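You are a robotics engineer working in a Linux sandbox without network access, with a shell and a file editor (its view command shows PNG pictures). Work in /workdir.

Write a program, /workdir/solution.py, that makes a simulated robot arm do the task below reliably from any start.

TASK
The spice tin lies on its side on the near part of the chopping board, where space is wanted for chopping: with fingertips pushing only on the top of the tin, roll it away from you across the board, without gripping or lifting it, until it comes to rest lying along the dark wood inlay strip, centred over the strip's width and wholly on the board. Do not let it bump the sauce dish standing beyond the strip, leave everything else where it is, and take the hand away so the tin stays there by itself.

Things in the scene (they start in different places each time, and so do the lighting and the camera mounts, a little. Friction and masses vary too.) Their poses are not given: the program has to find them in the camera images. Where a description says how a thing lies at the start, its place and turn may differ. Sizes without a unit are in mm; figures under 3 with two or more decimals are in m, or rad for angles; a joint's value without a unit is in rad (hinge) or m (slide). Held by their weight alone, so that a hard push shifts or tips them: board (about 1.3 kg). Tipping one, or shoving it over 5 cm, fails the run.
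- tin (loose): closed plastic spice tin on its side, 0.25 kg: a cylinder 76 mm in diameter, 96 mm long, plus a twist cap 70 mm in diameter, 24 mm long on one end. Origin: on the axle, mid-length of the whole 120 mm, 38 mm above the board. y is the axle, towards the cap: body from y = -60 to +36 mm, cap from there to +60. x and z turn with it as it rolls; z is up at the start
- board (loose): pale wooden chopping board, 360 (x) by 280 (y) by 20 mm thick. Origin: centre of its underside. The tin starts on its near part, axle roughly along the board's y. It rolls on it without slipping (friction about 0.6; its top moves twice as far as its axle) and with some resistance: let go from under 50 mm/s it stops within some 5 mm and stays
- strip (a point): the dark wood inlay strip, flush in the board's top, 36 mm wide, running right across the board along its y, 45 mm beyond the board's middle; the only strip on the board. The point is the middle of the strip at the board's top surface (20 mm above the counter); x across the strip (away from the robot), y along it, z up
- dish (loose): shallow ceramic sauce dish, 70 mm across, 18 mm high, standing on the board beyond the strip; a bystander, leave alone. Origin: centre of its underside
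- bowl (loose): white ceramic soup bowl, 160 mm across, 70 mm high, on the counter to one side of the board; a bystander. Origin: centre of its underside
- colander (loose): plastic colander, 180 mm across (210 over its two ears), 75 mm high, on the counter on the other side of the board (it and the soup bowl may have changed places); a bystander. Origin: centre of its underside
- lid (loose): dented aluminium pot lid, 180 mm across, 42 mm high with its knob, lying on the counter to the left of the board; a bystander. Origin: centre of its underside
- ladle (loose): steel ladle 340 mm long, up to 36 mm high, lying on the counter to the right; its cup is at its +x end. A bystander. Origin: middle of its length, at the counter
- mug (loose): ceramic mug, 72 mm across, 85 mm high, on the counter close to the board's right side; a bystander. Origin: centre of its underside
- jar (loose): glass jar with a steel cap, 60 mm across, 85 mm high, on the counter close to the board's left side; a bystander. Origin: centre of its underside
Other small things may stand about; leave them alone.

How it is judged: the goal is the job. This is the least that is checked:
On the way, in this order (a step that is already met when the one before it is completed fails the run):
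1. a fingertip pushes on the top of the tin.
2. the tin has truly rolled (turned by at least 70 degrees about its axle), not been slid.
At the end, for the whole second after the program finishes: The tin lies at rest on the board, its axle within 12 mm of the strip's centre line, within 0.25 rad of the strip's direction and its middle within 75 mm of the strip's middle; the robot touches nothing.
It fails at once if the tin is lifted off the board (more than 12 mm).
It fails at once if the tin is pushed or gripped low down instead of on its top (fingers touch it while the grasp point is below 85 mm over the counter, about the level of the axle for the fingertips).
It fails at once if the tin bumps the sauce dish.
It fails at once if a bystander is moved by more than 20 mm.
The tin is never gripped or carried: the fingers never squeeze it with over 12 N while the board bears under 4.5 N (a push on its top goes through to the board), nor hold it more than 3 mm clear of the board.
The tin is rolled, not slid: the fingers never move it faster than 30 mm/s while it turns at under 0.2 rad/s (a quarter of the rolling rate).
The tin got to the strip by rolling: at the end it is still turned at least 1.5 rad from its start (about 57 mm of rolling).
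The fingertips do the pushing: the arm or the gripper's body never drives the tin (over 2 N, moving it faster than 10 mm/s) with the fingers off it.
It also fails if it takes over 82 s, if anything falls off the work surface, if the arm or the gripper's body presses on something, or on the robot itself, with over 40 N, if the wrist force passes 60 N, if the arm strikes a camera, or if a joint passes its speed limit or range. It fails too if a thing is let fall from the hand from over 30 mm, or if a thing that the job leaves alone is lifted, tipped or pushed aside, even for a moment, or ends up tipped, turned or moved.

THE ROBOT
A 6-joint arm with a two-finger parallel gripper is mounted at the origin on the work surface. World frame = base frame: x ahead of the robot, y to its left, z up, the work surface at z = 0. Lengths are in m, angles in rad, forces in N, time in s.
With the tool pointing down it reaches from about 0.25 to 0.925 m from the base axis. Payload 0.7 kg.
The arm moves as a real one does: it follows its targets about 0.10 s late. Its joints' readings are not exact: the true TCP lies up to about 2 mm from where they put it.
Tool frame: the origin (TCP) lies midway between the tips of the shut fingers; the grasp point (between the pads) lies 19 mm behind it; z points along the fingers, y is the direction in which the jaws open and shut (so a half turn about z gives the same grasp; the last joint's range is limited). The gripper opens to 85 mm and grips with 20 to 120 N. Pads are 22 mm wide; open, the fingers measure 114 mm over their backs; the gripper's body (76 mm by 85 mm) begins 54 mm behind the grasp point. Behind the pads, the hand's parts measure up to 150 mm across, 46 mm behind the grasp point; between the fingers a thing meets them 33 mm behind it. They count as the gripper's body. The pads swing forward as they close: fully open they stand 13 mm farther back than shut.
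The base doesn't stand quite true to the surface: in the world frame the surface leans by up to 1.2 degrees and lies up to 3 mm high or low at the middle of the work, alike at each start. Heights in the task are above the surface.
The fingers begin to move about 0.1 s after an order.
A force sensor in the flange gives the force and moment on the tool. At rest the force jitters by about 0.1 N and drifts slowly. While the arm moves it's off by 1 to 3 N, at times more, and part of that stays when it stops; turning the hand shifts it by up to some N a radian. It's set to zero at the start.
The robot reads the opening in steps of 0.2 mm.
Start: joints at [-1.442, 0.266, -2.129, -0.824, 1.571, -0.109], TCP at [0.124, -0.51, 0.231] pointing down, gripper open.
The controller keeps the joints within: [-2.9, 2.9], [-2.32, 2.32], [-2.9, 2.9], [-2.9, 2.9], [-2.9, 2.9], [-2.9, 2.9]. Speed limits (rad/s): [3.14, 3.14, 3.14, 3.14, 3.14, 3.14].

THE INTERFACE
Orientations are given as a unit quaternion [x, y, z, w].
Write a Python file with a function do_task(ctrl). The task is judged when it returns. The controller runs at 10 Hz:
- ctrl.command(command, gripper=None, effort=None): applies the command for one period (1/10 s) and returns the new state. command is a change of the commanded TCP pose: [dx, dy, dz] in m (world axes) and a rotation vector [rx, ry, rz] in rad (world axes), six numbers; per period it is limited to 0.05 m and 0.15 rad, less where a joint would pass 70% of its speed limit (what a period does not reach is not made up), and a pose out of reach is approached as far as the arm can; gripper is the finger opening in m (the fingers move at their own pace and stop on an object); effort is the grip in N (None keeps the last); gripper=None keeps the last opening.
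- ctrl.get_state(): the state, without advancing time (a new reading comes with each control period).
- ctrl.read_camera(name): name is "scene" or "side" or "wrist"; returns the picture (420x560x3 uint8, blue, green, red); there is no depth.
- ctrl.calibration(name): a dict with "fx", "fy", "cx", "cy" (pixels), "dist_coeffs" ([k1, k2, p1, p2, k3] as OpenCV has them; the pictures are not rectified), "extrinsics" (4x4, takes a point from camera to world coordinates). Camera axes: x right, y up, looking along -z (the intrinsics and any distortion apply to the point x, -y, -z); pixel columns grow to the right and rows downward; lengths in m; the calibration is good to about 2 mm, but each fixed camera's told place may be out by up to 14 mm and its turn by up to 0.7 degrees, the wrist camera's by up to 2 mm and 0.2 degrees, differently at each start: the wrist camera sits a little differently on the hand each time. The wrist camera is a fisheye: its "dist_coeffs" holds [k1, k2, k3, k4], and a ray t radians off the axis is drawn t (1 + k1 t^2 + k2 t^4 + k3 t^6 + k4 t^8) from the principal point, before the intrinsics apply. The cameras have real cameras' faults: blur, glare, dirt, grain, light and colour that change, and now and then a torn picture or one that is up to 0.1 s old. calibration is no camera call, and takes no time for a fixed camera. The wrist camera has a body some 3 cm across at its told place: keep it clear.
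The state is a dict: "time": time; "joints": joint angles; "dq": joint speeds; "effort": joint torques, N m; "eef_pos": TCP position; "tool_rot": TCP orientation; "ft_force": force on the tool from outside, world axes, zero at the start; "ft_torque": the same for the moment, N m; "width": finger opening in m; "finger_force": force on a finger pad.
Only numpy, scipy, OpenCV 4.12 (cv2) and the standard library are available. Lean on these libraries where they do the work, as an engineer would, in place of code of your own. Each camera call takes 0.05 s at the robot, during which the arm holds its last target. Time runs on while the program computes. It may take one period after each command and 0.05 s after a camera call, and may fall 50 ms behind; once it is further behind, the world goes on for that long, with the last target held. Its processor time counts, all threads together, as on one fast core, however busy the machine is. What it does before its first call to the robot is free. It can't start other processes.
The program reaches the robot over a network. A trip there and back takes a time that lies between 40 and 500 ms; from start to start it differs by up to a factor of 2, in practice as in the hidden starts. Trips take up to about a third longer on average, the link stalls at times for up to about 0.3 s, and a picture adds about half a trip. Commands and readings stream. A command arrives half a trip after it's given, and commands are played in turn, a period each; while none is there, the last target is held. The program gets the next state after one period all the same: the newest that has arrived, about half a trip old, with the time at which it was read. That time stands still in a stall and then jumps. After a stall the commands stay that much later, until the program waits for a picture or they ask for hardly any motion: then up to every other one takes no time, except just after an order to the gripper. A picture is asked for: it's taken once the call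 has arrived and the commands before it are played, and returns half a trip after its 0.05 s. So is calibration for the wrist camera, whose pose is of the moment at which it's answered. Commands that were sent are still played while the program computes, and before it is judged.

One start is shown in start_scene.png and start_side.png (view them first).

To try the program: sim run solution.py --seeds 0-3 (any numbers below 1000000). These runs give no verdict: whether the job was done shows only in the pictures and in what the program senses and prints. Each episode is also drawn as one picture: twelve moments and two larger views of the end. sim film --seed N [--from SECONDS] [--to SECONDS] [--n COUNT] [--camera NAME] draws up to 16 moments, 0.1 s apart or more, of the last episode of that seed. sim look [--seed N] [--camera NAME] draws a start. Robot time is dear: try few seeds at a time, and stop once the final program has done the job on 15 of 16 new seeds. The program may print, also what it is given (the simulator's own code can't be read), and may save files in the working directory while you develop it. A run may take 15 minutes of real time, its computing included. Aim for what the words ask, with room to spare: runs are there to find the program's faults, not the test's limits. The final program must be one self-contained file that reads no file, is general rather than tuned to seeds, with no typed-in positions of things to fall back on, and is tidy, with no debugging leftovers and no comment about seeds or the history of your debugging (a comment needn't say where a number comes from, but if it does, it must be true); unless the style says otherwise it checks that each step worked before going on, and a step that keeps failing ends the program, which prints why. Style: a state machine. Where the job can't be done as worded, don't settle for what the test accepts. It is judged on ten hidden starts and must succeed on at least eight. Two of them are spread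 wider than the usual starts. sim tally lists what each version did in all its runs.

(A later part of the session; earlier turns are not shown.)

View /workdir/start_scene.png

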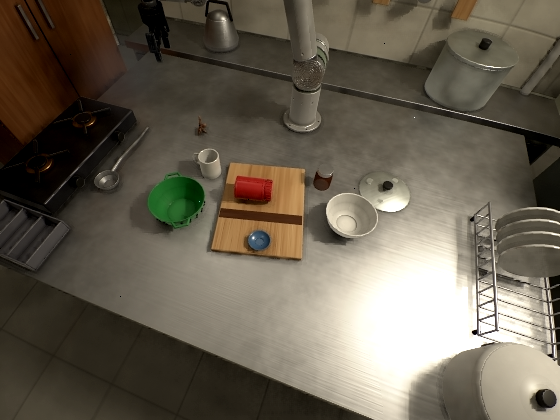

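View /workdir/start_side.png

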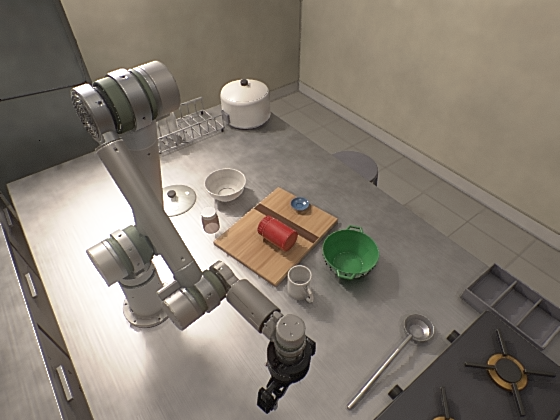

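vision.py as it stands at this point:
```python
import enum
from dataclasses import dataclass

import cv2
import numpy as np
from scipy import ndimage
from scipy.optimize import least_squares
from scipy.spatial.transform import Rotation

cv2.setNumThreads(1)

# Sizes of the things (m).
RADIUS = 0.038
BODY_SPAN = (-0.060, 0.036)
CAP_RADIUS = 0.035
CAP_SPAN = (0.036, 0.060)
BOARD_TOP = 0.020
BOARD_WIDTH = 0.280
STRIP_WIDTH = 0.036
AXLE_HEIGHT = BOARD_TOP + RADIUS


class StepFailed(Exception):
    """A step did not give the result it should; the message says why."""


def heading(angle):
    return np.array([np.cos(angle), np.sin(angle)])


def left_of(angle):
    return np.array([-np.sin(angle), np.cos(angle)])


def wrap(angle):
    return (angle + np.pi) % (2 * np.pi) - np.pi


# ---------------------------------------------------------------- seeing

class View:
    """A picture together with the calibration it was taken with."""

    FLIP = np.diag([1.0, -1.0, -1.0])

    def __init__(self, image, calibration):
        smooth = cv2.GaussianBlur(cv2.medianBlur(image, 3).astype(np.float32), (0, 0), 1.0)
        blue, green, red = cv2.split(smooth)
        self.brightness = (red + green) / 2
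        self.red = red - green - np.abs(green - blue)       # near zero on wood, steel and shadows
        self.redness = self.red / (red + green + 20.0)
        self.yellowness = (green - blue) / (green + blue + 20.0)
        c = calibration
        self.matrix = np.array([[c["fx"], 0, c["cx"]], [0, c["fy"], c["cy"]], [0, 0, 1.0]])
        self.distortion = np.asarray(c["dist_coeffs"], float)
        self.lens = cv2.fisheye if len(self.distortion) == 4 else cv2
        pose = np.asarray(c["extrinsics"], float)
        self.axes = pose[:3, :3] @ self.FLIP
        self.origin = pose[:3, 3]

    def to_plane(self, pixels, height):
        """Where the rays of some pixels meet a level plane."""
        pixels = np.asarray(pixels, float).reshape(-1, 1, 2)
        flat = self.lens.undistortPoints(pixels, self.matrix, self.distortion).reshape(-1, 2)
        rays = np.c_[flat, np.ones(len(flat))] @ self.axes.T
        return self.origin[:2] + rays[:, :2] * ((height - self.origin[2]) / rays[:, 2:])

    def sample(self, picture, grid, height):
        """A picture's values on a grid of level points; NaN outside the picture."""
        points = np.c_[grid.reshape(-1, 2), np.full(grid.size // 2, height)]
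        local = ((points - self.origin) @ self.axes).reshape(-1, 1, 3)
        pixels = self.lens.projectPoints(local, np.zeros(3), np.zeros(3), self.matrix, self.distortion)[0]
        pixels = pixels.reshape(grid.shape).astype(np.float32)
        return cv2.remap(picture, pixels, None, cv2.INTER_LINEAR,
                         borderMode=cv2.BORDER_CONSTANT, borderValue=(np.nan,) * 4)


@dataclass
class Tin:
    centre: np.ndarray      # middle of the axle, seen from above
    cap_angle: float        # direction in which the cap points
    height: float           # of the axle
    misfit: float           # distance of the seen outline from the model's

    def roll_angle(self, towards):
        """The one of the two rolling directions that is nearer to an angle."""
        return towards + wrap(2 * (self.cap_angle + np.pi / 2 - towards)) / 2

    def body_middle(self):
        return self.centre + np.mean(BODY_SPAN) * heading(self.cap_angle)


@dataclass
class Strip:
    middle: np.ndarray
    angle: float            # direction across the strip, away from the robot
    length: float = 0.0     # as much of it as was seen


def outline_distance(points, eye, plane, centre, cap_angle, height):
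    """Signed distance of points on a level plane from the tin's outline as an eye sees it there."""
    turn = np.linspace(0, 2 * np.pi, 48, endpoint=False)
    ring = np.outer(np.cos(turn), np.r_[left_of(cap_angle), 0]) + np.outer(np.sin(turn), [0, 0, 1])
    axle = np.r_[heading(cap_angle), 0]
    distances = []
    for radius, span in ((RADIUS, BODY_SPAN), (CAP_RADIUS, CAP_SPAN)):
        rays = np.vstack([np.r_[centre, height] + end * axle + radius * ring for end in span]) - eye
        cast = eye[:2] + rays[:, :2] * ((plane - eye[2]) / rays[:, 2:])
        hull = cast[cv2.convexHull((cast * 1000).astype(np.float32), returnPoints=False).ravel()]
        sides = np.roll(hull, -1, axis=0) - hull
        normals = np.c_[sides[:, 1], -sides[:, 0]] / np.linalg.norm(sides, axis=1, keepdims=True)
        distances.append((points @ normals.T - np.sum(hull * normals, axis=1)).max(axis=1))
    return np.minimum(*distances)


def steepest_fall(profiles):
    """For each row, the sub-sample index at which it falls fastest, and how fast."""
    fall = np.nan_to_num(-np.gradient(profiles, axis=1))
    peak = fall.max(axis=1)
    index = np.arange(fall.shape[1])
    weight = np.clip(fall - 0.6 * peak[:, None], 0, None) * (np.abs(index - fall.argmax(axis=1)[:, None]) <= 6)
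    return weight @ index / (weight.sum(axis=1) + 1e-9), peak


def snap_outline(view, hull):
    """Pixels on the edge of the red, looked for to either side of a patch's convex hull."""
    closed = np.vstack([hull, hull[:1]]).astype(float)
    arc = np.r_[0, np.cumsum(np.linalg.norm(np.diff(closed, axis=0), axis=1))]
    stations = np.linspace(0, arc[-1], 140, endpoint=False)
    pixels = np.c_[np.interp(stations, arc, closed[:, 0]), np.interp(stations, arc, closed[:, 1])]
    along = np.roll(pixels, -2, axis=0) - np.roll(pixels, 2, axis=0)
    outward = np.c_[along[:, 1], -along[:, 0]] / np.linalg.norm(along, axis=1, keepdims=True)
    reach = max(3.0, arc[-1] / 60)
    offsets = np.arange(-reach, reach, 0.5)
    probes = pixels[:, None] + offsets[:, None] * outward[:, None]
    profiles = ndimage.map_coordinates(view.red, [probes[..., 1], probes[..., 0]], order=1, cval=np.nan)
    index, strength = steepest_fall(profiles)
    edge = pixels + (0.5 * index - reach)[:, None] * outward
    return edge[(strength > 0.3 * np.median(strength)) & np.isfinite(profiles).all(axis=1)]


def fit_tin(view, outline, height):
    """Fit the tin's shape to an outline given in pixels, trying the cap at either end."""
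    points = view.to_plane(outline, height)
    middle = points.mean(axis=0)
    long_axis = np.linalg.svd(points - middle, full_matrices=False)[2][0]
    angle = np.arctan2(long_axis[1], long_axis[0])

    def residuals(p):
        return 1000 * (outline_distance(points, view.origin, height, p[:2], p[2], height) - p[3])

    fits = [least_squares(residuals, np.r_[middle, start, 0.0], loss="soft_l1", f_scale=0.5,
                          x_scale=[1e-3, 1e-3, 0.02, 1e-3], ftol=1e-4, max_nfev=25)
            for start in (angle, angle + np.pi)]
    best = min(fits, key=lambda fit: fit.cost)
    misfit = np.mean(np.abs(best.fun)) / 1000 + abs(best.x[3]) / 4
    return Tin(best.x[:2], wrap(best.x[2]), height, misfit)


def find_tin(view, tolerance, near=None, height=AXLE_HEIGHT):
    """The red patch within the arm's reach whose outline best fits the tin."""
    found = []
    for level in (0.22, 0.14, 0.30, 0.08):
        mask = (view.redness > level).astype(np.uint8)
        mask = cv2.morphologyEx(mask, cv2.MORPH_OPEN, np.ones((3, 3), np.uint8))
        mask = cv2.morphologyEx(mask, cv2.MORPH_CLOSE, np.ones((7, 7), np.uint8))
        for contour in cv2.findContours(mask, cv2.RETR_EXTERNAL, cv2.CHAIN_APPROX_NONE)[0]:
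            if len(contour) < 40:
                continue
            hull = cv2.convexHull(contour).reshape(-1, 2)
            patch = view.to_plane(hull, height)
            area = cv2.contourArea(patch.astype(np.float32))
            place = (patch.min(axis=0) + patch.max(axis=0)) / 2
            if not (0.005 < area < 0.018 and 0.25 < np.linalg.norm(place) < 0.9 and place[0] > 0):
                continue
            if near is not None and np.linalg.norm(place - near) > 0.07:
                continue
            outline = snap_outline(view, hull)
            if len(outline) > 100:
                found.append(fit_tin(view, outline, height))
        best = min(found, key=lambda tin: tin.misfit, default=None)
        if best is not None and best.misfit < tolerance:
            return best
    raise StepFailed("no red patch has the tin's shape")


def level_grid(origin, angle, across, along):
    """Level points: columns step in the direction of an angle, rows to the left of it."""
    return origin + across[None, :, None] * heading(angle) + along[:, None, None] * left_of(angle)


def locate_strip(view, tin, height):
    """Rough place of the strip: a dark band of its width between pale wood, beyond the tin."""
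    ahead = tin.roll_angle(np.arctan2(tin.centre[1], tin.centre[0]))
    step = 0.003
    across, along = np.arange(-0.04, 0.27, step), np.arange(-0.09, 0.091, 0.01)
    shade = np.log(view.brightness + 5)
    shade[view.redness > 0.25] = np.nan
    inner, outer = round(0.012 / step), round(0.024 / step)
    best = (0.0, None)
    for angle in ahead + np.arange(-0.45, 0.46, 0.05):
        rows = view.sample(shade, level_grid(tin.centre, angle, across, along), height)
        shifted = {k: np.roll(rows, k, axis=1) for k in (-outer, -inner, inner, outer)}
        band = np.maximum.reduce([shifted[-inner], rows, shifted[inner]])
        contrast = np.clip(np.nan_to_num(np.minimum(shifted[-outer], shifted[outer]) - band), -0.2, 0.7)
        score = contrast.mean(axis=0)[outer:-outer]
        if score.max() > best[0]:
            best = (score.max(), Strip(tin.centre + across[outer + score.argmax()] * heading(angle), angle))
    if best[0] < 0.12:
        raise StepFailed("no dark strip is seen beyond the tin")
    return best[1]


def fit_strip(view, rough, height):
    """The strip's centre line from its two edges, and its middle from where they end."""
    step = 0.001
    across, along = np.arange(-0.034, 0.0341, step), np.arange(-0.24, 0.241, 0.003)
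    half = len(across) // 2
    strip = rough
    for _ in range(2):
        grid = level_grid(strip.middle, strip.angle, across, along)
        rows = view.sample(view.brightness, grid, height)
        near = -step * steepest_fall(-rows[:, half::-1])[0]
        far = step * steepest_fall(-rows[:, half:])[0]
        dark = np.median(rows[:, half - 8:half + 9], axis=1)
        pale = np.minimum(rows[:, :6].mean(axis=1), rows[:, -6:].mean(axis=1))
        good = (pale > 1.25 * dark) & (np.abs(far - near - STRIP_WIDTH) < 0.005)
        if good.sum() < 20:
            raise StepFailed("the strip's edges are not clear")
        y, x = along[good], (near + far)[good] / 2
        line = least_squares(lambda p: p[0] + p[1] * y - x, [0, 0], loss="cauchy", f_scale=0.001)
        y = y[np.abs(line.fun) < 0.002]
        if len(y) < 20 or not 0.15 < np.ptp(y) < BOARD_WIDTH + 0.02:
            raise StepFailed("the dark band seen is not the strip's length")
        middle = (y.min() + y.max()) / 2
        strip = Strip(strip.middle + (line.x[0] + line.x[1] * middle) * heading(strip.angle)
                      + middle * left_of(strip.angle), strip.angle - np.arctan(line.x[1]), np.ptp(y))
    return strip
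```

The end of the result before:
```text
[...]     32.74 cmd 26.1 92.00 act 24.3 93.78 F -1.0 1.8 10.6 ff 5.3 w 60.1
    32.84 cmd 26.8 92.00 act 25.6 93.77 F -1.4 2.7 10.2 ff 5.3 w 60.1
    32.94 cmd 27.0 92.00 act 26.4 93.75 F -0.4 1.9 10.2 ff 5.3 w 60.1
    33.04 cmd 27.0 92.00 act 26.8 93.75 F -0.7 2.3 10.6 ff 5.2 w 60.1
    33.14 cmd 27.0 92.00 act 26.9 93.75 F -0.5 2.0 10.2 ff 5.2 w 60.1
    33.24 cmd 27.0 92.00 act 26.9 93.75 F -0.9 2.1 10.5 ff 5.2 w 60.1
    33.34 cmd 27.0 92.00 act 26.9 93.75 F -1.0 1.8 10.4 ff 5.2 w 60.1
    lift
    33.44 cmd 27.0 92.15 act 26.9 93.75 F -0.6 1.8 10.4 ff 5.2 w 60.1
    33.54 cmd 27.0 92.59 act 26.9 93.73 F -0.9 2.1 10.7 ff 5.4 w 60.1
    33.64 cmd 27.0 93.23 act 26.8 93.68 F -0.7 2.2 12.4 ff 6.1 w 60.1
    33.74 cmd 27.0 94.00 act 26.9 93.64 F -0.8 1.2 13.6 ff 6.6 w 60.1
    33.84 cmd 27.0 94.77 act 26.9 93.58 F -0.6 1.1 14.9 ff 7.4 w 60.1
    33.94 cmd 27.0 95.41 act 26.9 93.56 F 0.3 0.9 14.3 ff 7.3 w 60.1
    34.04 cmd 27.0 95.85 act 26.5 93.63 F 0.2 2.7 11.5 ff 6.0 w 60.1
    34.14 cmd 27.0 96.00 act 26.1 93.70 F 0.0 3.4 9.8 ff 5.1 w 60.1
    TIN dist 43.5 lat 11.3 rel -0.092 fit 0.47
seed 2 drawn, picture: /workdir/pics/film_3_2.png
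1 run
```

```bash
cd /workdir; mkdir -p looks; time (for s in $(seq 10 45); do for c in scene side; do f=$(sim look --seed $s --camera $c | sed 's/picture: //'); mv $f looks/${c}_$s.png; done; done); cat > t2.py <<'E'
import pickle,sys,time,glob
from vision import *
np.set_printoptions(precision=3,suppress=True)
r=pickle.load(open('data/p0.pkl','rb'))
for s in range(10,46):
  print(s,end=' ')
  for n,_,c,st in r[:2]:
    v=View(cv2.imread(f'looks/{n}_{s}.png'),c)
    try:
      T=find_tin(v,0.004);print(n,T.centre,'%.2f'%(T.misfit*1e3),end=' ')
      S=fit_strip(v,locate_strip(v,T,.02),.02); print('ang %.2f L %.3f dist %.0f lat %.0f rel %.3f'%(S.angle,S.length,1e3*(S.middle-T.centre)@heading(S.angle),1e3*(T.centre-S.middle)@left_of(S.angle),T.roll_angle(S.angle)-S.angle),end=' | ')
    except StepFailed as e: print(n,e,end=' | ')
  print()
E
python3 t2.py
```

```text
10 scene [0.56  0.019] 1.37 ang -0.34 L 0.270 dist 99 lat -24 rel 0.063 | side [0.565 0.012] 1.59 ang -0.31 L 0.276 dist 97 lat -27 rel 0.068 | 
11 scene [0.447 0.06 ] 1.88 ang -0.44 L 0.264 dist 120 lat 31 rel -0.081 | side [0.451 0.037] 3.86 ang -0.42 L 0.267 dist 123 lat 33 rel -0.072 | 
12 scene [0.51  0.087] 1.96 ang -0.36 L 0.261 dist 104 lat -13 rel -0.078 | side [0.485 0.033] 3.26 ang -0.22 L 0.255 dist 108 lat -17 rel -0.069 | 
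13 scene [0.59  0.107] 2.04 ang -0.19 L 0.258 dist 123 lat 32 rel -0.090 | side [0.56  0.078] 2.33 ang -0.19 L 0.261 dist 123 lat 31 rel -0.135 | 
14 scene [ 0.58  -0.101] 1.73 ang 0.21 L 0.270 dist 88 lat 4 rel 0.052 | side [ 0.589 -0.11 ] 1.73 side no dark strip is seen beyond the tin | 
15 scene [0.488 0.047] 1.09 ang -0.38 L 0.273 dist 94 lat -22 rel -0.039 | side [0.468 0.025] 1.93 side the dark band seen is not the strip's length | 
16 scene [ 0.54 -0.05] 1.25 scene the dark band seen is not the strip's length | side [ 0.567 -0.061] 0.81 ang -0.15 L 0.267 dist 92 lat -31 rel 0.060 | 
17 scene [ 0.531 -0.02 ] 1.58 ang -0.10 L 0.264 dist 115 lat -5 rel 0.018 | side [ 0.512 -0.018] 1.34 ang -0.11 L 0.273 dist 119 lat -6 rel 0.016 | 
18 scene [ 0.593 -0.025] 1.18 ang -0.37 L 0.270 dist 66 lat 7 rel 0.014 | side [ 0.578 -0.037] 2.91 side no dark strip is seen beyond the tin | 
19 scene [0.491 0.038] 1.47 ang -0.36 L 0.264 dist 109 lat 16 rel 0.007 | side [ 0.489 -0.006] 2.26 ang -0.40 L 0.270 dist 109 lat 16 rel 0.007 | 
20 scene [ 0.542 -0.125] 1.68 ang 0.01 L 0.267 dist 103 lat -28 rel 0.091 | side [ 0.568 -0.151] 1.31 ang 0.01 L 0.264 dist 104 lat -24 rel 0.097 | 
21 scene [ 0.495 -0.054] 1.93 ang -0.30 L 0.267 dist 90 lat 34 rel -0.076 | side [ 0.487 -0.065] 2.03 ang -0.31 L 0.264 dist 89 lat 32 rel -0.086 | 
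22 scene [0.513 0.041] 2.18 ang 0.02 L 0.258 dist 95 lat 33 rel 0.080 | side [ 0.49  -0.027] 1.55 ang 0.10 L 0.264 dist 99 lat 37 rel 0.058 | 
23 scene [0.572 0.122] 2.38 ang -0.38 L 0.261 dist 86 lat 21 rel -0.052 | side [0.566 0.094] 1.22 ang -0.33 L 0.270 dist 88 lat 24 rel -0.063 | 
24 scene [ 0.561 -0.073] 1.62 ang -0.07 L 0.276 dist 95 lat 8 rel -0.090 | side [ 0.576 -0.084] 1.51 ang -0.03 L 0.273 dist 96 lat 8 rel -0.070 | 
25 scene [ 0.532 -0.184] 1.71 ang -0.22 L 0.264 dist 128 lat -15 rel 0.050 | side [ 0.525 -0.215] 1.56 ang -0.11 L 0.264 dist 132 lat -18 rel 0.046 | 
26 scene [ 0.527 -0.066] 1.51 ang 0.12 L 0.270 dist 75 lat 7 rel -0.062 | side [ 0.505 -0.111] 1.25 ang 0.20 L 0.264 dist 75 lat 6 rel -0.071 | 
27 scene [ 0.583 -0.101] 1.75 ang -0.22 L 0.255 dist 65 lat 22 rel -0.066 | side [ 0.572 -0.148] 1.29 side no dark strip is seen beyond the tin | 
28 scene [ 0.574 -0.001] 1.52 ang -0.40 L 0.264 dist 130 lat -9 rel 0.080 | side [ 0.562 -0.012] 1.52 ang -0.40 L 0.264 dist 127 lat -8 rel 0.093 | 
29 scene [ 0.516 -0.058] 1.93 ang -0.25 L 0.258 dist 119 lat -29 rel -0.023 | side [ 0.495 -0.11 ] 1.06 ang -0.21 L 0.261 dist 124 lat -29 rel -0.021 | 
30 scene [0.453 0.099] 1.25 ang 0.03 L 0.264 dist 77 lat 26 rel -0.081 | side [0.406 0.058] 1.70 side the strip's edges are not clear | 
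31 scene [ 0.595 -0.156] 1.58 ang -0.02 L 0.267 dist 85 lat -32 rel -0.066 | side [ 0.571 -0.184] 3.86 ang -0.07 L 0.267 dist 83 lat -36 rel -0.052 | 
32 scene [0.539 0.136] 1.37 ang -0.15 L 0.264 dist 85 lat 32 rel 0.029 | side [0.563 0.098] 1.44 ang -0.19 L 0.267 dist 84 lat 35 rel 0.022 | 
33 scene [0.517 0.079] 1.77 ang -0.26 L 0.261 dist 89 lat -9 rel -0.004 | side [0.536 0.051] 1.12 ang -0.25 L 0.267 dist 92 lat -7 rel 0.011 | 
34 scene [ 0.544 -0.035] 1.73 ang 0.03 L 0.267 dist 99 lat 17 rel 0.076 | side [ 0.59  -0.028] 1.07 ang 0.06 L 0.276 dist 103 lat 19 rel 0.066 | 
35 scene [ 0.563 -0.137] 1.65 ang 0.31 L 0.270 dist 123 lat -33 rel 0.085 | side [ 0.54  -0.139] 3.01 ang 0.30 L 0.264 dist 123 lat -23 rel 0.083 | 
36 scene [ 0.499 -0.076] 1.61 ang -0.10 L 0.258 dist 83 lat 4 rel 0.069 | side [ 0.466 -0.111] 1.88 ang -0.12 L 0.267 dist 83 lat 2 rel 0.072 | 
37 scene [ 0.596 -0.044] 1.83 ang 0.11 L 0.261 dist 107 lat -2 rel -0.093 | side [ 0.589 -0.061] 1.20 ang 0.09 L 0.270 dist 109 lat -2 rel -0.092 | 
38 scene [ 0.665 -0.057] 2.32 ang 0.07 L 0.210 dist 68 lat 0 rel -0.003 | side [ 0.667 -0.086] 2.02 side no dark strip is seen beyond the tin | 
39 scene [ 0.554 -0.06 ] 1.62 ang -0.13 L 0.267 dist 90 lat 21 rel -0.050 | side [ 0.522 -0.097] 1.62 ang -0.17 L 0.258 dist 91 lat 22 rel -0.046 | 
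40 scene [0.477 0.121] 1.51 ang -0.42 L 0.267 dist 84 lat 29 rel -0.039 | side [0.463 0.092] 1.22 ang -0.37 L 0.267 dist 85 lat 34 rel -0.033 | 
41 scene [ 0.547 -0.002] 1.53 ang 0.20 L 0.270 dist 74 lat -9 rel 0.006 | side [ 0.516 -0.019] 1.24 side no dark strip is seen beyond the tin | 
42 scene [0.524 0.01 ] 0.87 ang 0.06 L 0.273 dist 128 lat 36 rel 0.052 | side [ 0.516 -0.029] 2.10 side the dark band seen is not the strip's length | 
43 scene [ 0.533 -0.116] 1.78 ang 0.24 L 0.264 dist 90 lat -17 rel -0.046 | side [ 0.519 -0.169] 3.77 ang 0.23 L 0.264 dist 90 lat -25 rel -0.037 | 
44 scene [0.548 0.067] 1.51 ang 0.28 L 0.258 dist 116 lat 29 rel -0.043 | side [0.539 0.068] 1.00 ang 0.35 L 0.276 dist 125 lat 27 rel -0.042 | 
45 scene [ 0.444 -0.052] 1.74 ang 0.15 L 0.264 dist 97 lat 19 rel 0.039 | side [ 0.436 -0.072] 1.23 ang 0.21 L 0.264 dist 99 lat 20 rel 0.010 | 

real	5m6.340s
user	0m3.569s
sys	0m1.659s
```

```bash
cd /workdir; python3 - <<'E'
s=open('vision.py').read()
head='''"""Roll the spice tin onto the chopping board's inlay strip.

The fixed cameras give the tin's rough place; the wrist camera measures the tin and the strip.
The shut fingertips press lightly on the tin's top and move level, so that it rolls between them
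and the board. The tips are narrow, so this takes several strokes, each followed by a new look.
"""
'''
s=head+s
s=s.replace('''AXLE_HEIGHT = BOARD_TOP + RADIUS
''','''AXLE_HEIGHT = BOARD_TOP + RADIUS

# The strokes.
PERIOD = 0.1                # s
MAX_ROLL = 0.026            # the axle's travel in one stroke, m
ROLL_SPEED = 0.026          # the fingertips' mean speed, m/s
CREEP_SPEED = 0.004         # while feeling for the tin, m/s
TOUCH_FORCE = 2.5           # N
PRESS_FORCE = 6.0           # N
FORCE_LIMIT = 28.0          # N
PRESS_DEPTH = 0.0012        # of the target below the height of the touch, m
PRESS_GAIN = 2e-5           # m per N and period

# When the job is done, and when to give up.
AIM = 0.002                 # axle from the strip's centre line, m
ACCEPT = 0.005              # the same, at the last check
MAX_SKEW = 0.2              # rad
MAX_TRIES = 4
LAST_STROKE_TIME = 66.0     # s
LAST_STEP_TIME = 76.0       # s
''')
s=s.replace('''    length: float = 0.0     # as much of it as was seen
''','''
    def gap(self, tin):
        """How far the tin's middle lies short of the centre line."""
        return (self.middle - tin.centre) @ heading(self.angle)
''').replace(", strip.angle - np.arctan(line.x[1]), np.ptp(y))",", strip.angle - np.arctan(line.x[1]))")
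s=s.replace("        self.yellowness = (green - blue) / (green + blue + 20.0)\n","")
s=s.replace("    height: float           # of the axle\n","").replace("wrap(best.x[2]), height, misfit","wrap(best.x[2]), misfit")
s=s.replace("def outline_distance(points, eye, plane, centre","def outline_distance(points, eye, centre").replace("((plane - eye[2])","((height - eye[2])").replace("view.origin, height, p[:2]","view.origin, p[:2]")
s=s.replace("Signed distance of points on a level plane from the tin's outline as an eye sees it there.","Signed distance of points at the axle's height from the tin's outline as an eye sees it.")
s=s.replace('''        good = (pale > 1.25 * dark) & (np.abs(far - near - STRIP_WIDTH) < 0.005)
''','''        clear_of_tin = view.sample(view.redness, grid, height).max(axis=1) < 0.28
        good = clear_of_tin & (pale > 1.25 * dark) & (np.abs(far - near - STRIP_WIDTH) < 0.005)
''')
s+='''

# ---------------------------------------------------------------- moving

def pointing_down(angle):
    """The tool upright, its camera towards an angle and its jaws across that direction."""
    return Rotation.from_euler("xz", [np.pi, angle])


def ease(steps):
    return 0.5 - 0.5 * np.cos(np.pi * np.arange(1, steps + 1) / steps)


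class Arm:
    """Keeps track of the commanded pose, so that moves can be given as absolute ones."""

    def __init__(self, ctrl):
        self.ctrl = ctrl
        self.state = ctrl.get_state()
        self.adopt_measured_pose()
        self.force_zero = 0.0

    def adopt_measured_pose(self):
        self.position = np.array(self.state["eef_pos"], float)
        self.rotation = Rotation.from_quat(self.state["tool_rot"])

    def step(self, position=None, rotation=None):
        position = self.position if position is None else np.asarray(position, float)
        rotation = self.rotation if rotation is None else rotation
        change = np.r_[position - self.position, (rotation * self.rotation.inv()).as_rotvec()]
        self.state = self.ctrl.command(change, gripper=0.0)
        self.position, self.rotation = position, rotation

    def hold(self, duration):
        """Keep the target until the readings have moved on by a duration."""
        until = self.state["time"] + duration - 1e-3
        while self.state["time"] < until:
            self.step()

    def glide(self, position, rotation=None):
        """A smooth straight move; does not wait for the arm to catch up."""
        start, first = self.position, self.rotation
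        shift = np.asarray(position) - start
        turn = np.zeros(3) if rotation is None else (rotation * first.inv()).as_rotvec()
        duration = max(0.3, 3.2 * np.sqrt(np.linalg.norm(shift)), 1.6 * np.linalg.norm(turn))
        for share in ease(int(np.ceil(duration / PERIOD))):
            self.step(start + share * shift, Rotation.from_rotvec(share * turn) * first)

    def move(self, position, rotation=None):
        """Move through free space and wait until the arm stands there."""
        self.glide(position, rotation)
        for _ in range(25):
            self.step()
            there = np.linalg.norm(self.state["eef_pos"] - self.position) < 0.0025
            if there and np.abs(self.state["dq"]).max() < 0.015:
                return
        self.adopt_measured_pose()
        raise StepFailed("the arm did not reach its target")

    def rise_to(self, height):
        if self.position[2] < height:
            self.glide(np.r_[self.position[:2], height])

    def zero_force(self):
        readings = []
        for _ in range(2):
            self.step()
            readings.append(self.state["ft_force"][2])
        self.force_zero = np.mean(readings)

    def pressure(self):
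        """How hard the fingertips press down."""
        return self.state["ft_force"][2] - self.force_zero

    def look(self, camera):
        image = self.ctrl.read_camera(camera)
        return View(image, self.ctrl.calibration(camera))


# ---------------------------------------------------------------- the job

class State(enum.Enum):
    FIND_TIN = enum.auto()
    FIND_STRIP = enum.auto()
    MEASURE = enum.auto()
    PLAN = enum.auto()
    TOUCH = enum.auto()
    ROLL = enum.auto()
    RELEASE = enum.auto()
    WITHDRAW = enum.auto()
    DONE = enum.auto()


class Job:
    """The state machine: each step returns the next state or raises StepFailed."""

    # Shifts of the viewpoint (ahead, left, up) for successive tries, to get away from glare and dirt.
    VIEWPOINTS = np.array([[0, 0, 0], [0.02, 0.03, 0.04], [-0.02, -0.03, 0.05], [0.03, -0.02, 0.08]])

    def __init__(self, ctrl):
        self.arm = Arm(ctrl)
        self.tin = None
        self.strip = None
        self.angle = 0.0                        # in which the tin rolls forward
        self.top = AXLE_HEIGHT + RADIUS         # height of the tin's top
        self.top_margin = 0.012                 # how far that may be out
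        self.roll_length = 0.0                  # planned for the present stroke
        self.stroke_start = None                # where the tin lay before a stroke not yet checked
        self.poor_strokes = 0
        self.failures = dict.fromkeys(State, 0)
        # For each state: its step, and the state to go on from if the step fails.
        self.steps = {
            State.FIND_TIN: (self.find_tin, State.FIND_TIN),
            State.FIND_STRIP: (self.find_strip, State.FIND_STRIP),
            State.MEASURE: (self.measure, State.MEASURE),
            State.PLAN: (self.plan, None),
            State.TOUCH: (self.touch, State.RELEASE),
            State.ROLL: (self.roll, State.RELEASE),
            State.RELEASE: (self.release, State.RELEASE),
            State.WITHDRAW: (self.withdraw, State.WITHDRAW),
        }

    def run(self):
        state = State.FIND_TIN
        while state is not State.DONE:
            if self.now() > LAST_STEP_TIME:
                return self.give_up(f"out of time before {state.name}")
            step, fallback = self.steps[state]
            try:
                following = step()
                self.failures[state] = 0
            except StepFailed as reason:
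                self.failures[state] += 1
                if fallback is None or self.failures[state] >= MAX_TRIES:
                    return self.give_up(f"{state.name}: {reason}")
                self.say(f"{state.name}: {reason}; trying again")
                following = fallback
            state = following

    def give_up(self, reason):
        self.say(f"giving up, {reason}")
        self.arm.rise_to(self.top + 0.1)

    def now(self):
        return self.arm.ctrl.get_state()["time"]

    def say(self, text):
        print(f"{self.now():5.1f} s  {text}")

    def go_to_viewpoint(self, state, ahead, above):
        """Put the hand ahead of and above the tin's top; a little elsewhere at each new try."""
        ahead, left, above = self.VIEWPOINTS[self.failures[state]] + [ahead, 0, above]
        place = self.tin.centre + ahead * heading(self.angle) + left * left_of(self.angle)
        self.arm.move(np.r_[place, self.top + above], pointing_down(self.angle))

    def observe(self):
        """Measure the tin in two pictures that agree, and the strip too where it shows."""
        seen = []
        reason = "the pictures disagree about the tin's place"
        for _ in range(4):
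            view = self.arm.look("wrist")
            try:
                tin = find_tin(view, 0.002, self.tin.centre, self.top - RADIUS)
            except StepFailed as failure:
                reason = str(failure)
                continue
            if any(np.linalg.norm(tin.centre - other.centre) < 0.001 for other in seen):
                self.tin, self.angle = tin, tin.roll_angle(self.strip.angle)
                self.update_strip(view)
                return
            seen.append(tin)
        raise StepFailed(reason)

    def update_strip(self, view):
        """Take the strip from the picture that gave the tin, so that the camera's errors cancel."""
        try:
            self.strip = fit_strip(view, self.strip, self.top - 2 * RADIUS)
        except StepFailed:
            pass        # out of the picture while the tin is far from it: the last measurement stands

    def find_tin(self):
        found = []
        for camera in ("scene", "side"):
            try:
                found.append(find_tin(self.arm.look(camera), 0.004))
            except StepFailed:
                continue
        if not found:
            self.arm.hold(0.5)
            raise StepFailed("neither fixed camera shows the tin")
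        self.tin = min(found, key=lambda tin: tin.misfit)
        self.angle = self.tin.roll_angle(0.0)
        return State.FIND_STRIP

    def find_strip(self):
        self.go_to_viewpoint(State.FIND_STRIP, ahead=0.04, above=0.15)
        strips = []
        for _ in range(2):
            view = self.arm.look("wrist")
            strips.append(fit_strip(view, locate_strip(view, self.tin.centre, self.angle, BOARD_TOP), BOARD_TOP))
        if abs(strips[0].gap(self.tin) - strips[1].gap(self.tin)) > 0.002:
            raise StepFailed("the pictures disagree about the strip's place")
        self.strip = strips[1]
        return State.MEASURE

    def measure(self):
        self.go_to_viewpoint(State.MEASURE, ahead=-0.035, above=0.06)
        self.observe()
        report = f"tin {1000 * self.strip.gap(self.tin):.1f} mm short of the strip's centre line"
        if self.stroke_start is not None:
            share = (self.tin.centre - self.stroke_start) @ heading(self.angle) / self.roll_length
            as_planned = abs((share - 1) * self.roll_length) < 0.002 + 0.3 * abs(self.roll_length)
            self.poor_strokes = 0 if as_planned else self.poor_strokes + 1
            self.stroke_start = None
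            report += f", after {share:.0%} of the planned roll"
        self.say(report)
        return State.PLAN

    def plan(self):
        """Share the way that is left between equal strokes."""
        gap = self.strip.gap(self.tin)
        if abs(gap) < AIM or self.now() > LAST_STROKE_TIME:
            return State.WITHDRAW
        if self.poor_strokes >= MAX_TRIES:
            raise StepFailed("the tin does not roll as the fingertips move")
        way = gap / np.cos(self.angle - self.strip.angle)
        self.roll_length = way / np.ceil(abs(way) / MAX_ROLL)
        return State.TOUCH

    def touch(self):
        """Come down on the tin's top, set back so that the stroke is centred on the fingertips."""
        arm = self.arm
        place = self.tin.body_middle() - self.roll_length / 2 * heading(self.angle)
        arm.move(np.r_[place, self.top + self.top_margin], pointing_down(self.angle))
        arm.zero_force()
        if arm.state["width"] > 0.003:
            raise StepFailed("the fingers are not shut")
        while arm.position[2] > self.top - self.top_margin - 0.003:
            arm.step(arm.position - [0, 0, CREEP_SPEED * PERIOD])
            if arm.pressure() < TOUCH_FORCE:
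                continue
            height = arm.state["eef_pos"][2]
            arm.step(np.r_[place, height - PRESS_DEPTH])
            arm.hold(0.2)
            if arm.pressure() > TOUCH_FORCE and arm.state["finger_force"] > TOUCH_FORCE / 4:
                self.top, self.top_margin = height, 0.003
                return State.ROLL
        self.top_margin = 0.012
        raise StepFailed("the fingertips did not meet the tin")

    def roll(self):
        """Move the fingertips twice as far as the axle is to go, keeping a light pressure."""
        arm = self.arm
        self.stroke_start = self.tin.centre
        start, height = arm.position[:2], arm.position[2]
        travel = 2 * self.roll_length
        pressures = []
        for share in ease(max(8, round(abs(travel) / ROLL_SPEED / PERIOD))):
            pressures.append(arm.pressure())
            if pressures[-1] > FORCE_LIMIT:
                raise StepFailed(f"pressing too hard, {pressures[-1]:.0f} N")
            height += PRESS_GAIN * np.clip(pressures[-1] - PRESS_FORCE, -5, 5)
            arm.step(np.r_[start + share * travel * heading(self.angle), height])
        arm.hold(0.3)
        self.say(f"stroke of {1000 * travel:.0f} mm, pressing with {min(pressures):.1f} to {max(pressures):.1f} N")
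        if np.median(pressures) < 1.0:
            raise StepFailed("the fingertips lost the tin")
        return State.RELEASE

    def release(self):
        """Lift straight off the standing tin."""
        arm = self.arm
        arm.rise_to(max(self.top, arm.position[2]) + 0.02)
        arm.hold(0.1)
        for _ in range(10):
            if arm.state["eef_pos"][2] > self.top + 0.01 and arm.state["finger_force"] < TOUCH_FORCE:
                break
            arm.step()
        else:
            raise StepFailed("the fingertips are not clear of the tin")
        if self.stroke_start is not None:
            self.tin.centre = self.stroke_start + self.roll_length * heading(self.angle)
        return State.MEASURE

    def withdraw(self):
        """Take the hand away and check, from straight above, that the tin stays on the strip."""
        self.go_to_viewpoint(State.WITHDRAW, ahead=-0.075, above=0.15)
        self.observe()
        gap, skew = self.strip.gap(self.tin), self.angle - self.strip.angle
        aside = (self.tin.centre - self.strip.middle) @ left_of(self.strip.angle)
        result = (f"tin {1000 * gap:.1f} mm short of the centre line, skewed by {skew:.3f} rad, "
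                  f"{1000 * aside:.0f} mm left of the strip's middle")
        if abs(gap) > ACCEPT and self.now() < LAST_STROKE_TIME:
            self.say(result)
            return State.PLAN
        on_board = abs(aside) + CAP_SPAN[1] < BOARD_WIDTH / 2
        done = abs(gap) <= ACCEPT and abs(skew) < MAX_SKEW and on_board
        self.say(("done: " if done else "stopping, not as wanted: ") + result)
        return State.DONE


def do_task(ctrl):
    Job(ctrl).run()
'''
s=s.replace("def locate_strip(view, tin, height):","def locate_strip(view, tin_centre, ahead, height):").replace("    ahead = tin.roll_angle(np.arctan2(tin.centre[1], tin.centre[0]))\n","").replace("level_grid(tin.centre,","level_grid(tin_centre,").replace("Strip(tin.centre +","Strip(tin_centre +")
open('solution.py','w').write(s)
E
cat > wrap.txt <<'E'

_do=do_task
def do_task(ctrl):
    import pickle,os
    class W:
        def __init__(s): s.rec=[]; s.log=[]
        def get_state(s): return ctrl.get_state()
        def command(s,c,**k):
            st=ctrl.command(c,**k); s.log.append((np.array(c),st)); return st
        def read_camera(s,n): s.im=ctrl.read_camera(n); return s.im
        def calibration(s,n):
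            c=ctrl.calibration(n); s.rec.append((n,s.im,c,ctrl.get_state())); return c
    w=W()
    try: _do(w)
    finally:
        w.read_camera('scene'); w.calibration('scene')
        f=f'data/r{len(os.listdir("data"))}_{os.getpid()}.pkl'; print(f)
        pickle.dump((w.rec,w.log),open(f,'wb'))
E
cat solution.py wrap.txt > dev.py; sim run dev.py --seeds 5-6
```

```text
seed 5: ran (74.74 s, 0.4 s of it while the program computed)
  peaks (forces smoothed over 0.04 s; joint_speed as a share of its limit): {'wrist_N': 10.49, 'joint_speed': 0.3}
  printed:
      5.5 s  tin 131.5 mm short of the strip's centre line
     11.6 s  stroke of 44 mm, pressing with 6.3 to 8.9 N
     13.5 s  tin 114.6 mm short of the strip's centre line, after 78% of the planned roll
     18.2 s  stroke of 46 mm, pressing with 2.5 to 7.3 N
     20.2 s  tin 96.7 mm short of the strip's centre line, after 78% of the planned roll
     25.1 s  stroke of 49 mm, pressing with 1.9 to 7.1 N
     27.1 s  tin 77.4 mm short of the strip's centre line, after 81% of the planned roll
     32.0 s  stroke of 52 mm, pressing with 4.6 to 7.9 N
     34.0 s  tin 56.8 mm short of the strip's centre line, after 80% of the planned roll
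     38.4 s  stroke of 38 mm, pressing with 4.3 to 8.5 N
     40.3 s  tin 43.0 mm short of the strip's centre line, after 73% of the planned roll
     45.1 s  stroke of 43 mm, pressing with 4.3 to 6.9 N
     47.0 s  tin 26.8 mm short of the strip's centre line, after 75% of the planned roll
     51.1 s  stroke of 27 mm, pressing with 4.4 to 8.4 N
     53.1 s  tin 19.4 mm short of the strip's centre line, after 56% of the planned roll
     57.8 s  stroke of 39 mm, pressing with 5.4 to 6.8 N
     59.8 s  tin 5.4 mm short of the strip's centre line, after 73% of the planned roll
     63.8 s  stroke of 11 mm, pressing with 5.4 to 6.3 N
     65.8 s  tin 4.7 mm short of the strip's centre line, after 13% of the planned roll
     69.8 s  stroke of 9 mm, pressing with 5.4 to 9.7 N
     71.7 s  tin 6.2 mm short of the strip's centre line, after -32% of the planned roll
     73.3 s  stopping, not as wanted: tin 6.4 mm short of the centre line, skewed by -0.105 rad, -22 mm left of the strip's middle
    data/r4_9179.pkl
seed 6: ran (58.17 s, 0.33 s of it while the program computed)
  peaks (forces smoothed over 0.04 s; joint_speed as a share of its limit): {'wrist_N': 11.88, 'joint_speed': 0.27}
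  printed:
      5.2 s  tin 67.8 mm short of the strip's centre line
     11.0 s  stroke of 45 mm, pressing with 5.6 to 10.5 N
     13.0 s  tin 50.1 mm short of the strip's centre line, after 78% of the planned roll
     17.8 s  stroke of 50 mm, pressing with 5.9 to 9.8 N
     19.8 s  tin 31.6 mm short of the strip's centre line, after 74% of the planned roll
     23.9 s  stroke of 32 mm, pressing with 5.1 to 6.7 N
     25.8 s  tin 21.3 mm short of the strip's centre line, after 65% of the planned roll
     30.5 s  stroke of 43 mm, pressing with 5.3 to 8.0 N
     32.4 s  tin 6.1 mm short of the strip's centre line, after 72% of the planned roll
     36.3 s  stroke of 12 mm, pressing with 4.2 to 5.5 N
     38.2 s  tin 5.6 mm short of the strip's centre line, after 8% of the planned roll
     42.2 s  stroke of 11 mm, pressing with 4.9 to 7.1 N
     44.2 s  tin 6.1 mm short of the strip's centre line, after -6% of the planned roll
     48.2 s  stroke of 12 mm, pressing with 5.4 to 7.1 N
     50.1 s  tin 5.9 mm short of the strip's centre line, after 2% of the planned roll
     54.1 s  stroke of 12 mm, pressing with 5.6 to 8.8 N
     56.0 s  tin 5.9 mm short of the strip's centre line, after 1% of the planned roll
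     56.0 s  giving up, PLAN: the tin does not roll as the fingertips move
    data/r3_9180.pkl
seed 5 drawn, picture: /workdir/pics/film_5_5.png
seed 6 drawn, picture: /workdir/pics/film_5_6.png
2 run
```

```bash
cd /workdir; cat > lg.py <<'E'
import pickle,sys,numpy as np
from scipy.spatial.transform import Rotation as R
rec,log=pickle.load(open(sys.argv[1],'rb')); t0,t1=map(float,sys.argv[2:4])
P=np.array([0.1236,-0.5099,0.2308]);o=None
for c,st in log:
    P=P+c[:3]
    if t0<=st['time']<=t1:
        M=R.from_quat(st['tool_rot']).as_matrix()
        if o is None: o=P.copy();o[2]=0;h=M[:,0]*[1,1,0];l=np.cross([0,0,1],h);f0=st['ft_force']
        e=st['eef_pos']-o;f=st['ft_force']-f0
        print('%.2f cmd %6.1f %6.2f act %6.1f %5.1f %6.2f pitch %.4f F %5.1f %5.1f %5.1f ff %.1f'%(st['time'],(P-o)@h*1e3,P[2]*1e3,e@h*1e3,e@l*1e3,e[2]*1e3,M[2,0],f@h,f@l,f[2],st['finger_force']))
E
python3 lg.py data/r3_9180.pkl 33.4 37.4; sim film --seed 6 --from 36 --to 37.2 --n 12 --camera wrist
```

```text
33.42 cmd    0.0 104.24 act   -0.6  -0.1 104.71 pitch -0.0004 F   0.0   0.0   0.0 ff 0.0
33.52 cmd    0.0 104.24 act   -0.1  -0.3 104.50 pitch 0.0007 F   0.4   0.7   0.6 ff 0.0
33.62 cmd    0.0 104.24 act    0.0  -0.3 104.57 pitch 0.0010 F   0.1   0.2   0.4 ff 0.0
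33.72 cmd    0.0 104.24 act    0.0  -0.3 104.56 pitch 0.0010 F  -0.1   0.3   0.9 ff 0.0
33.82 cmd    0.0 103.84 act    0.0  -0.3 104.57 pitch 0.0010 F   0.1   0.4   0.6 ff 0.0
33.92 cmd    0.0 103.44 act    0.2  -0.3 104.70 pitch 0.0018 F  -0.2   0.8   0.8 ff 0.0
34.02 cmd    0.0 103.04 act    0.4  -0.4 104.82 pitch 0.0028 F  -0.0   0.8   0.9 ff 0.0
34.12 cmd    0.0 102.64 act    0.5  -0.4 104.27 pitch 0.0025 F   0.5   0.8   0.3 ff 0.0
34.22 cmd    0.0 102.24 act    0.5  -0.4 103.70 pitch 0.0023 F   0.7   0.6  -0.0 ff 0.0
34.32 cmd    0.0 101.84 act    0.6  -0.4 103.23 pitch 0.0023 F   0.9   0.8  -0.1 ff 0.0
34.42 cmd    0.0 101.44 act    0.7  -0.4 102.83 pitch 0.0024 F   0.7   1.1   0.2 ff 0.0
34.52 cmd    0.0 101.04 act    0.7  -0.4 102.48 pitch 0.0026 F   0.4   0.7   0.2 ff 0.0
34.62 cmd    0.0 100.64 act    0.8  -0.4 102.11 pitch 0.0027 F   0.2   1.0   0.1 ff 0.0
34.72 cmd    0.0 100.24 act    1.0  -0.4 101.81 pitch 0.0030 F  -0.2   1.3   1.1 ff 0.5
34.82 cmd    0.0  99.84 act    1.3  -0.4 101.76 pitch 0.0043 F  -1.0   0.7   2.2 ff 1.3
34.92 cmd    0.0  99.44 act    1.6  -0.5 101.71 pitch 0.0053 F  -0.7   1.2   3.9 ff 2.3
35.02 cmd    0.0 100.51 act    1.8  -0.5 101.68 pitch 0.0064 F  -0.7   0.8   6.1 ff 3.2
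35.12 cmd    0.0 100.51 act    1.8  -0.5 101.67 pitch 0.0064 F  -0.6   0.8   5.7 ff 3.1
35.22 cmd    0.0 100.51 act    1.8  -0.5 101.69 pitch 0.0064 F  -0.7   0.9   6.0 ff 3.1
35.32 cmd    0.5 100.50 act    1.8  -0.5 101.68 pitch 0.0064 F  -0.9   0.7   5.8 ff 3.1
35.42 cmd    1.8 100.48 act    1.8  -0.5 101.68 pitch 0.0064 F  -0.9   0.7   5.8 ff 3.1
35.52 cmd    3.7 100.46 act    1.9  -0.5 101.69 pitch 0.0063 F  -1.1   1.0   5.3 ff 3.1
35.62 cmd    6.1 100.44 act    3.1  -0.5 101.71 pitch 0.0058 F  -0.3   1.7   4.9 ff 2.9
35.72 cmd    8.4 100.40 act    5.3  -0.6 101.73 pitch 0.0060 F  -0.3   3.2   6.1 ff 3.1
35.82 cmd   10.4 100.39 act    7.7  -0.9 101.76 pitch 0.0063 F  -0.6   3.2   5.9 ff 3.2
35.92 cmd   11.7 100.37 act    9.8  -1.1 101.78 pitch 0.0064 F  -0.1   3.7   5.9 ff 3.3
36.02 cmd   12.1 100.36 act   11.4  -1.3 101.81 pitch 0.0066 F  -0.5   4.0   6.5 ff 3.4
36.12 cmd   12.1 100.36 act   12.2  -1.4 101.80 pitch 0.0067 F  -0.6   3.9   6.7 ff 3.4
36.22 cmd   12.1 100.36 act   12.4  -1.4 101.81 pitch 0.0067 F  -0.7   4.0   6.6 ff 3.4
36.32 cmd   12.1 100.36 act   12.4  -1.4 101.80 pitch 0.0066 F  -0.9   4.0   6.5 ff 3.4
36.42 cmd   12.1 102.40 act   12.4  -1.4 101.80 pitch 0.0065 F  -0.9   4.0   6.9 ff 3.6
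36.52 cmd   12.1 107.74 act   12.4  -1.4 101.74 pitch 0.0049 F  -0.7   4.5  10.7 ff 5.6
36.62 cmd   12.1 114.34 act   10.4  -1.3 102.11 pitch -0.0044 F  -0.1   0.6  -0.9 ff 0.0
36.72 cmd   12.1 119.67 act    9.6  -1.2 107.18 pitch -0.0078 F  -0.4   1.3  -0.1 ff 0.0
36.82 cmd   12.1 121.71 act   11.1  -1.4 115.34 pitch -0.0028 F  -0.1   0.0  -0.6 ff 0.0
36.92 cmd   12.1 121.71 act   11.9  -1.6 120.46 pitch 0.0007 F  -0.8   1.0   0.3 ff 0.0
37.02 cmd   10.7 123.24 act   12.0  -1.7 121.86 pitch 0.0012 F   0.2   0.2  -0.3 ff 0.0
37.12 cmd    6.6 127.57 act   11.9  -1.7 123.30 pitch 0.0021 F  -0.5  -0.5  -1.1 ff 0.0
37.22 cmd    0.4 134.06 act   10.7  -0.5 127.84 pitch 0.0058 F   0.6   0.4  -0.7 ff 0.0
37.32 cmd   -6.9 141.71 act    4.3   1.9 133.18 pitch 0.0040 F   0.3  -0.1  -0.7 ff 0.0
picture: /workdir/pics/part_0_6.png
```

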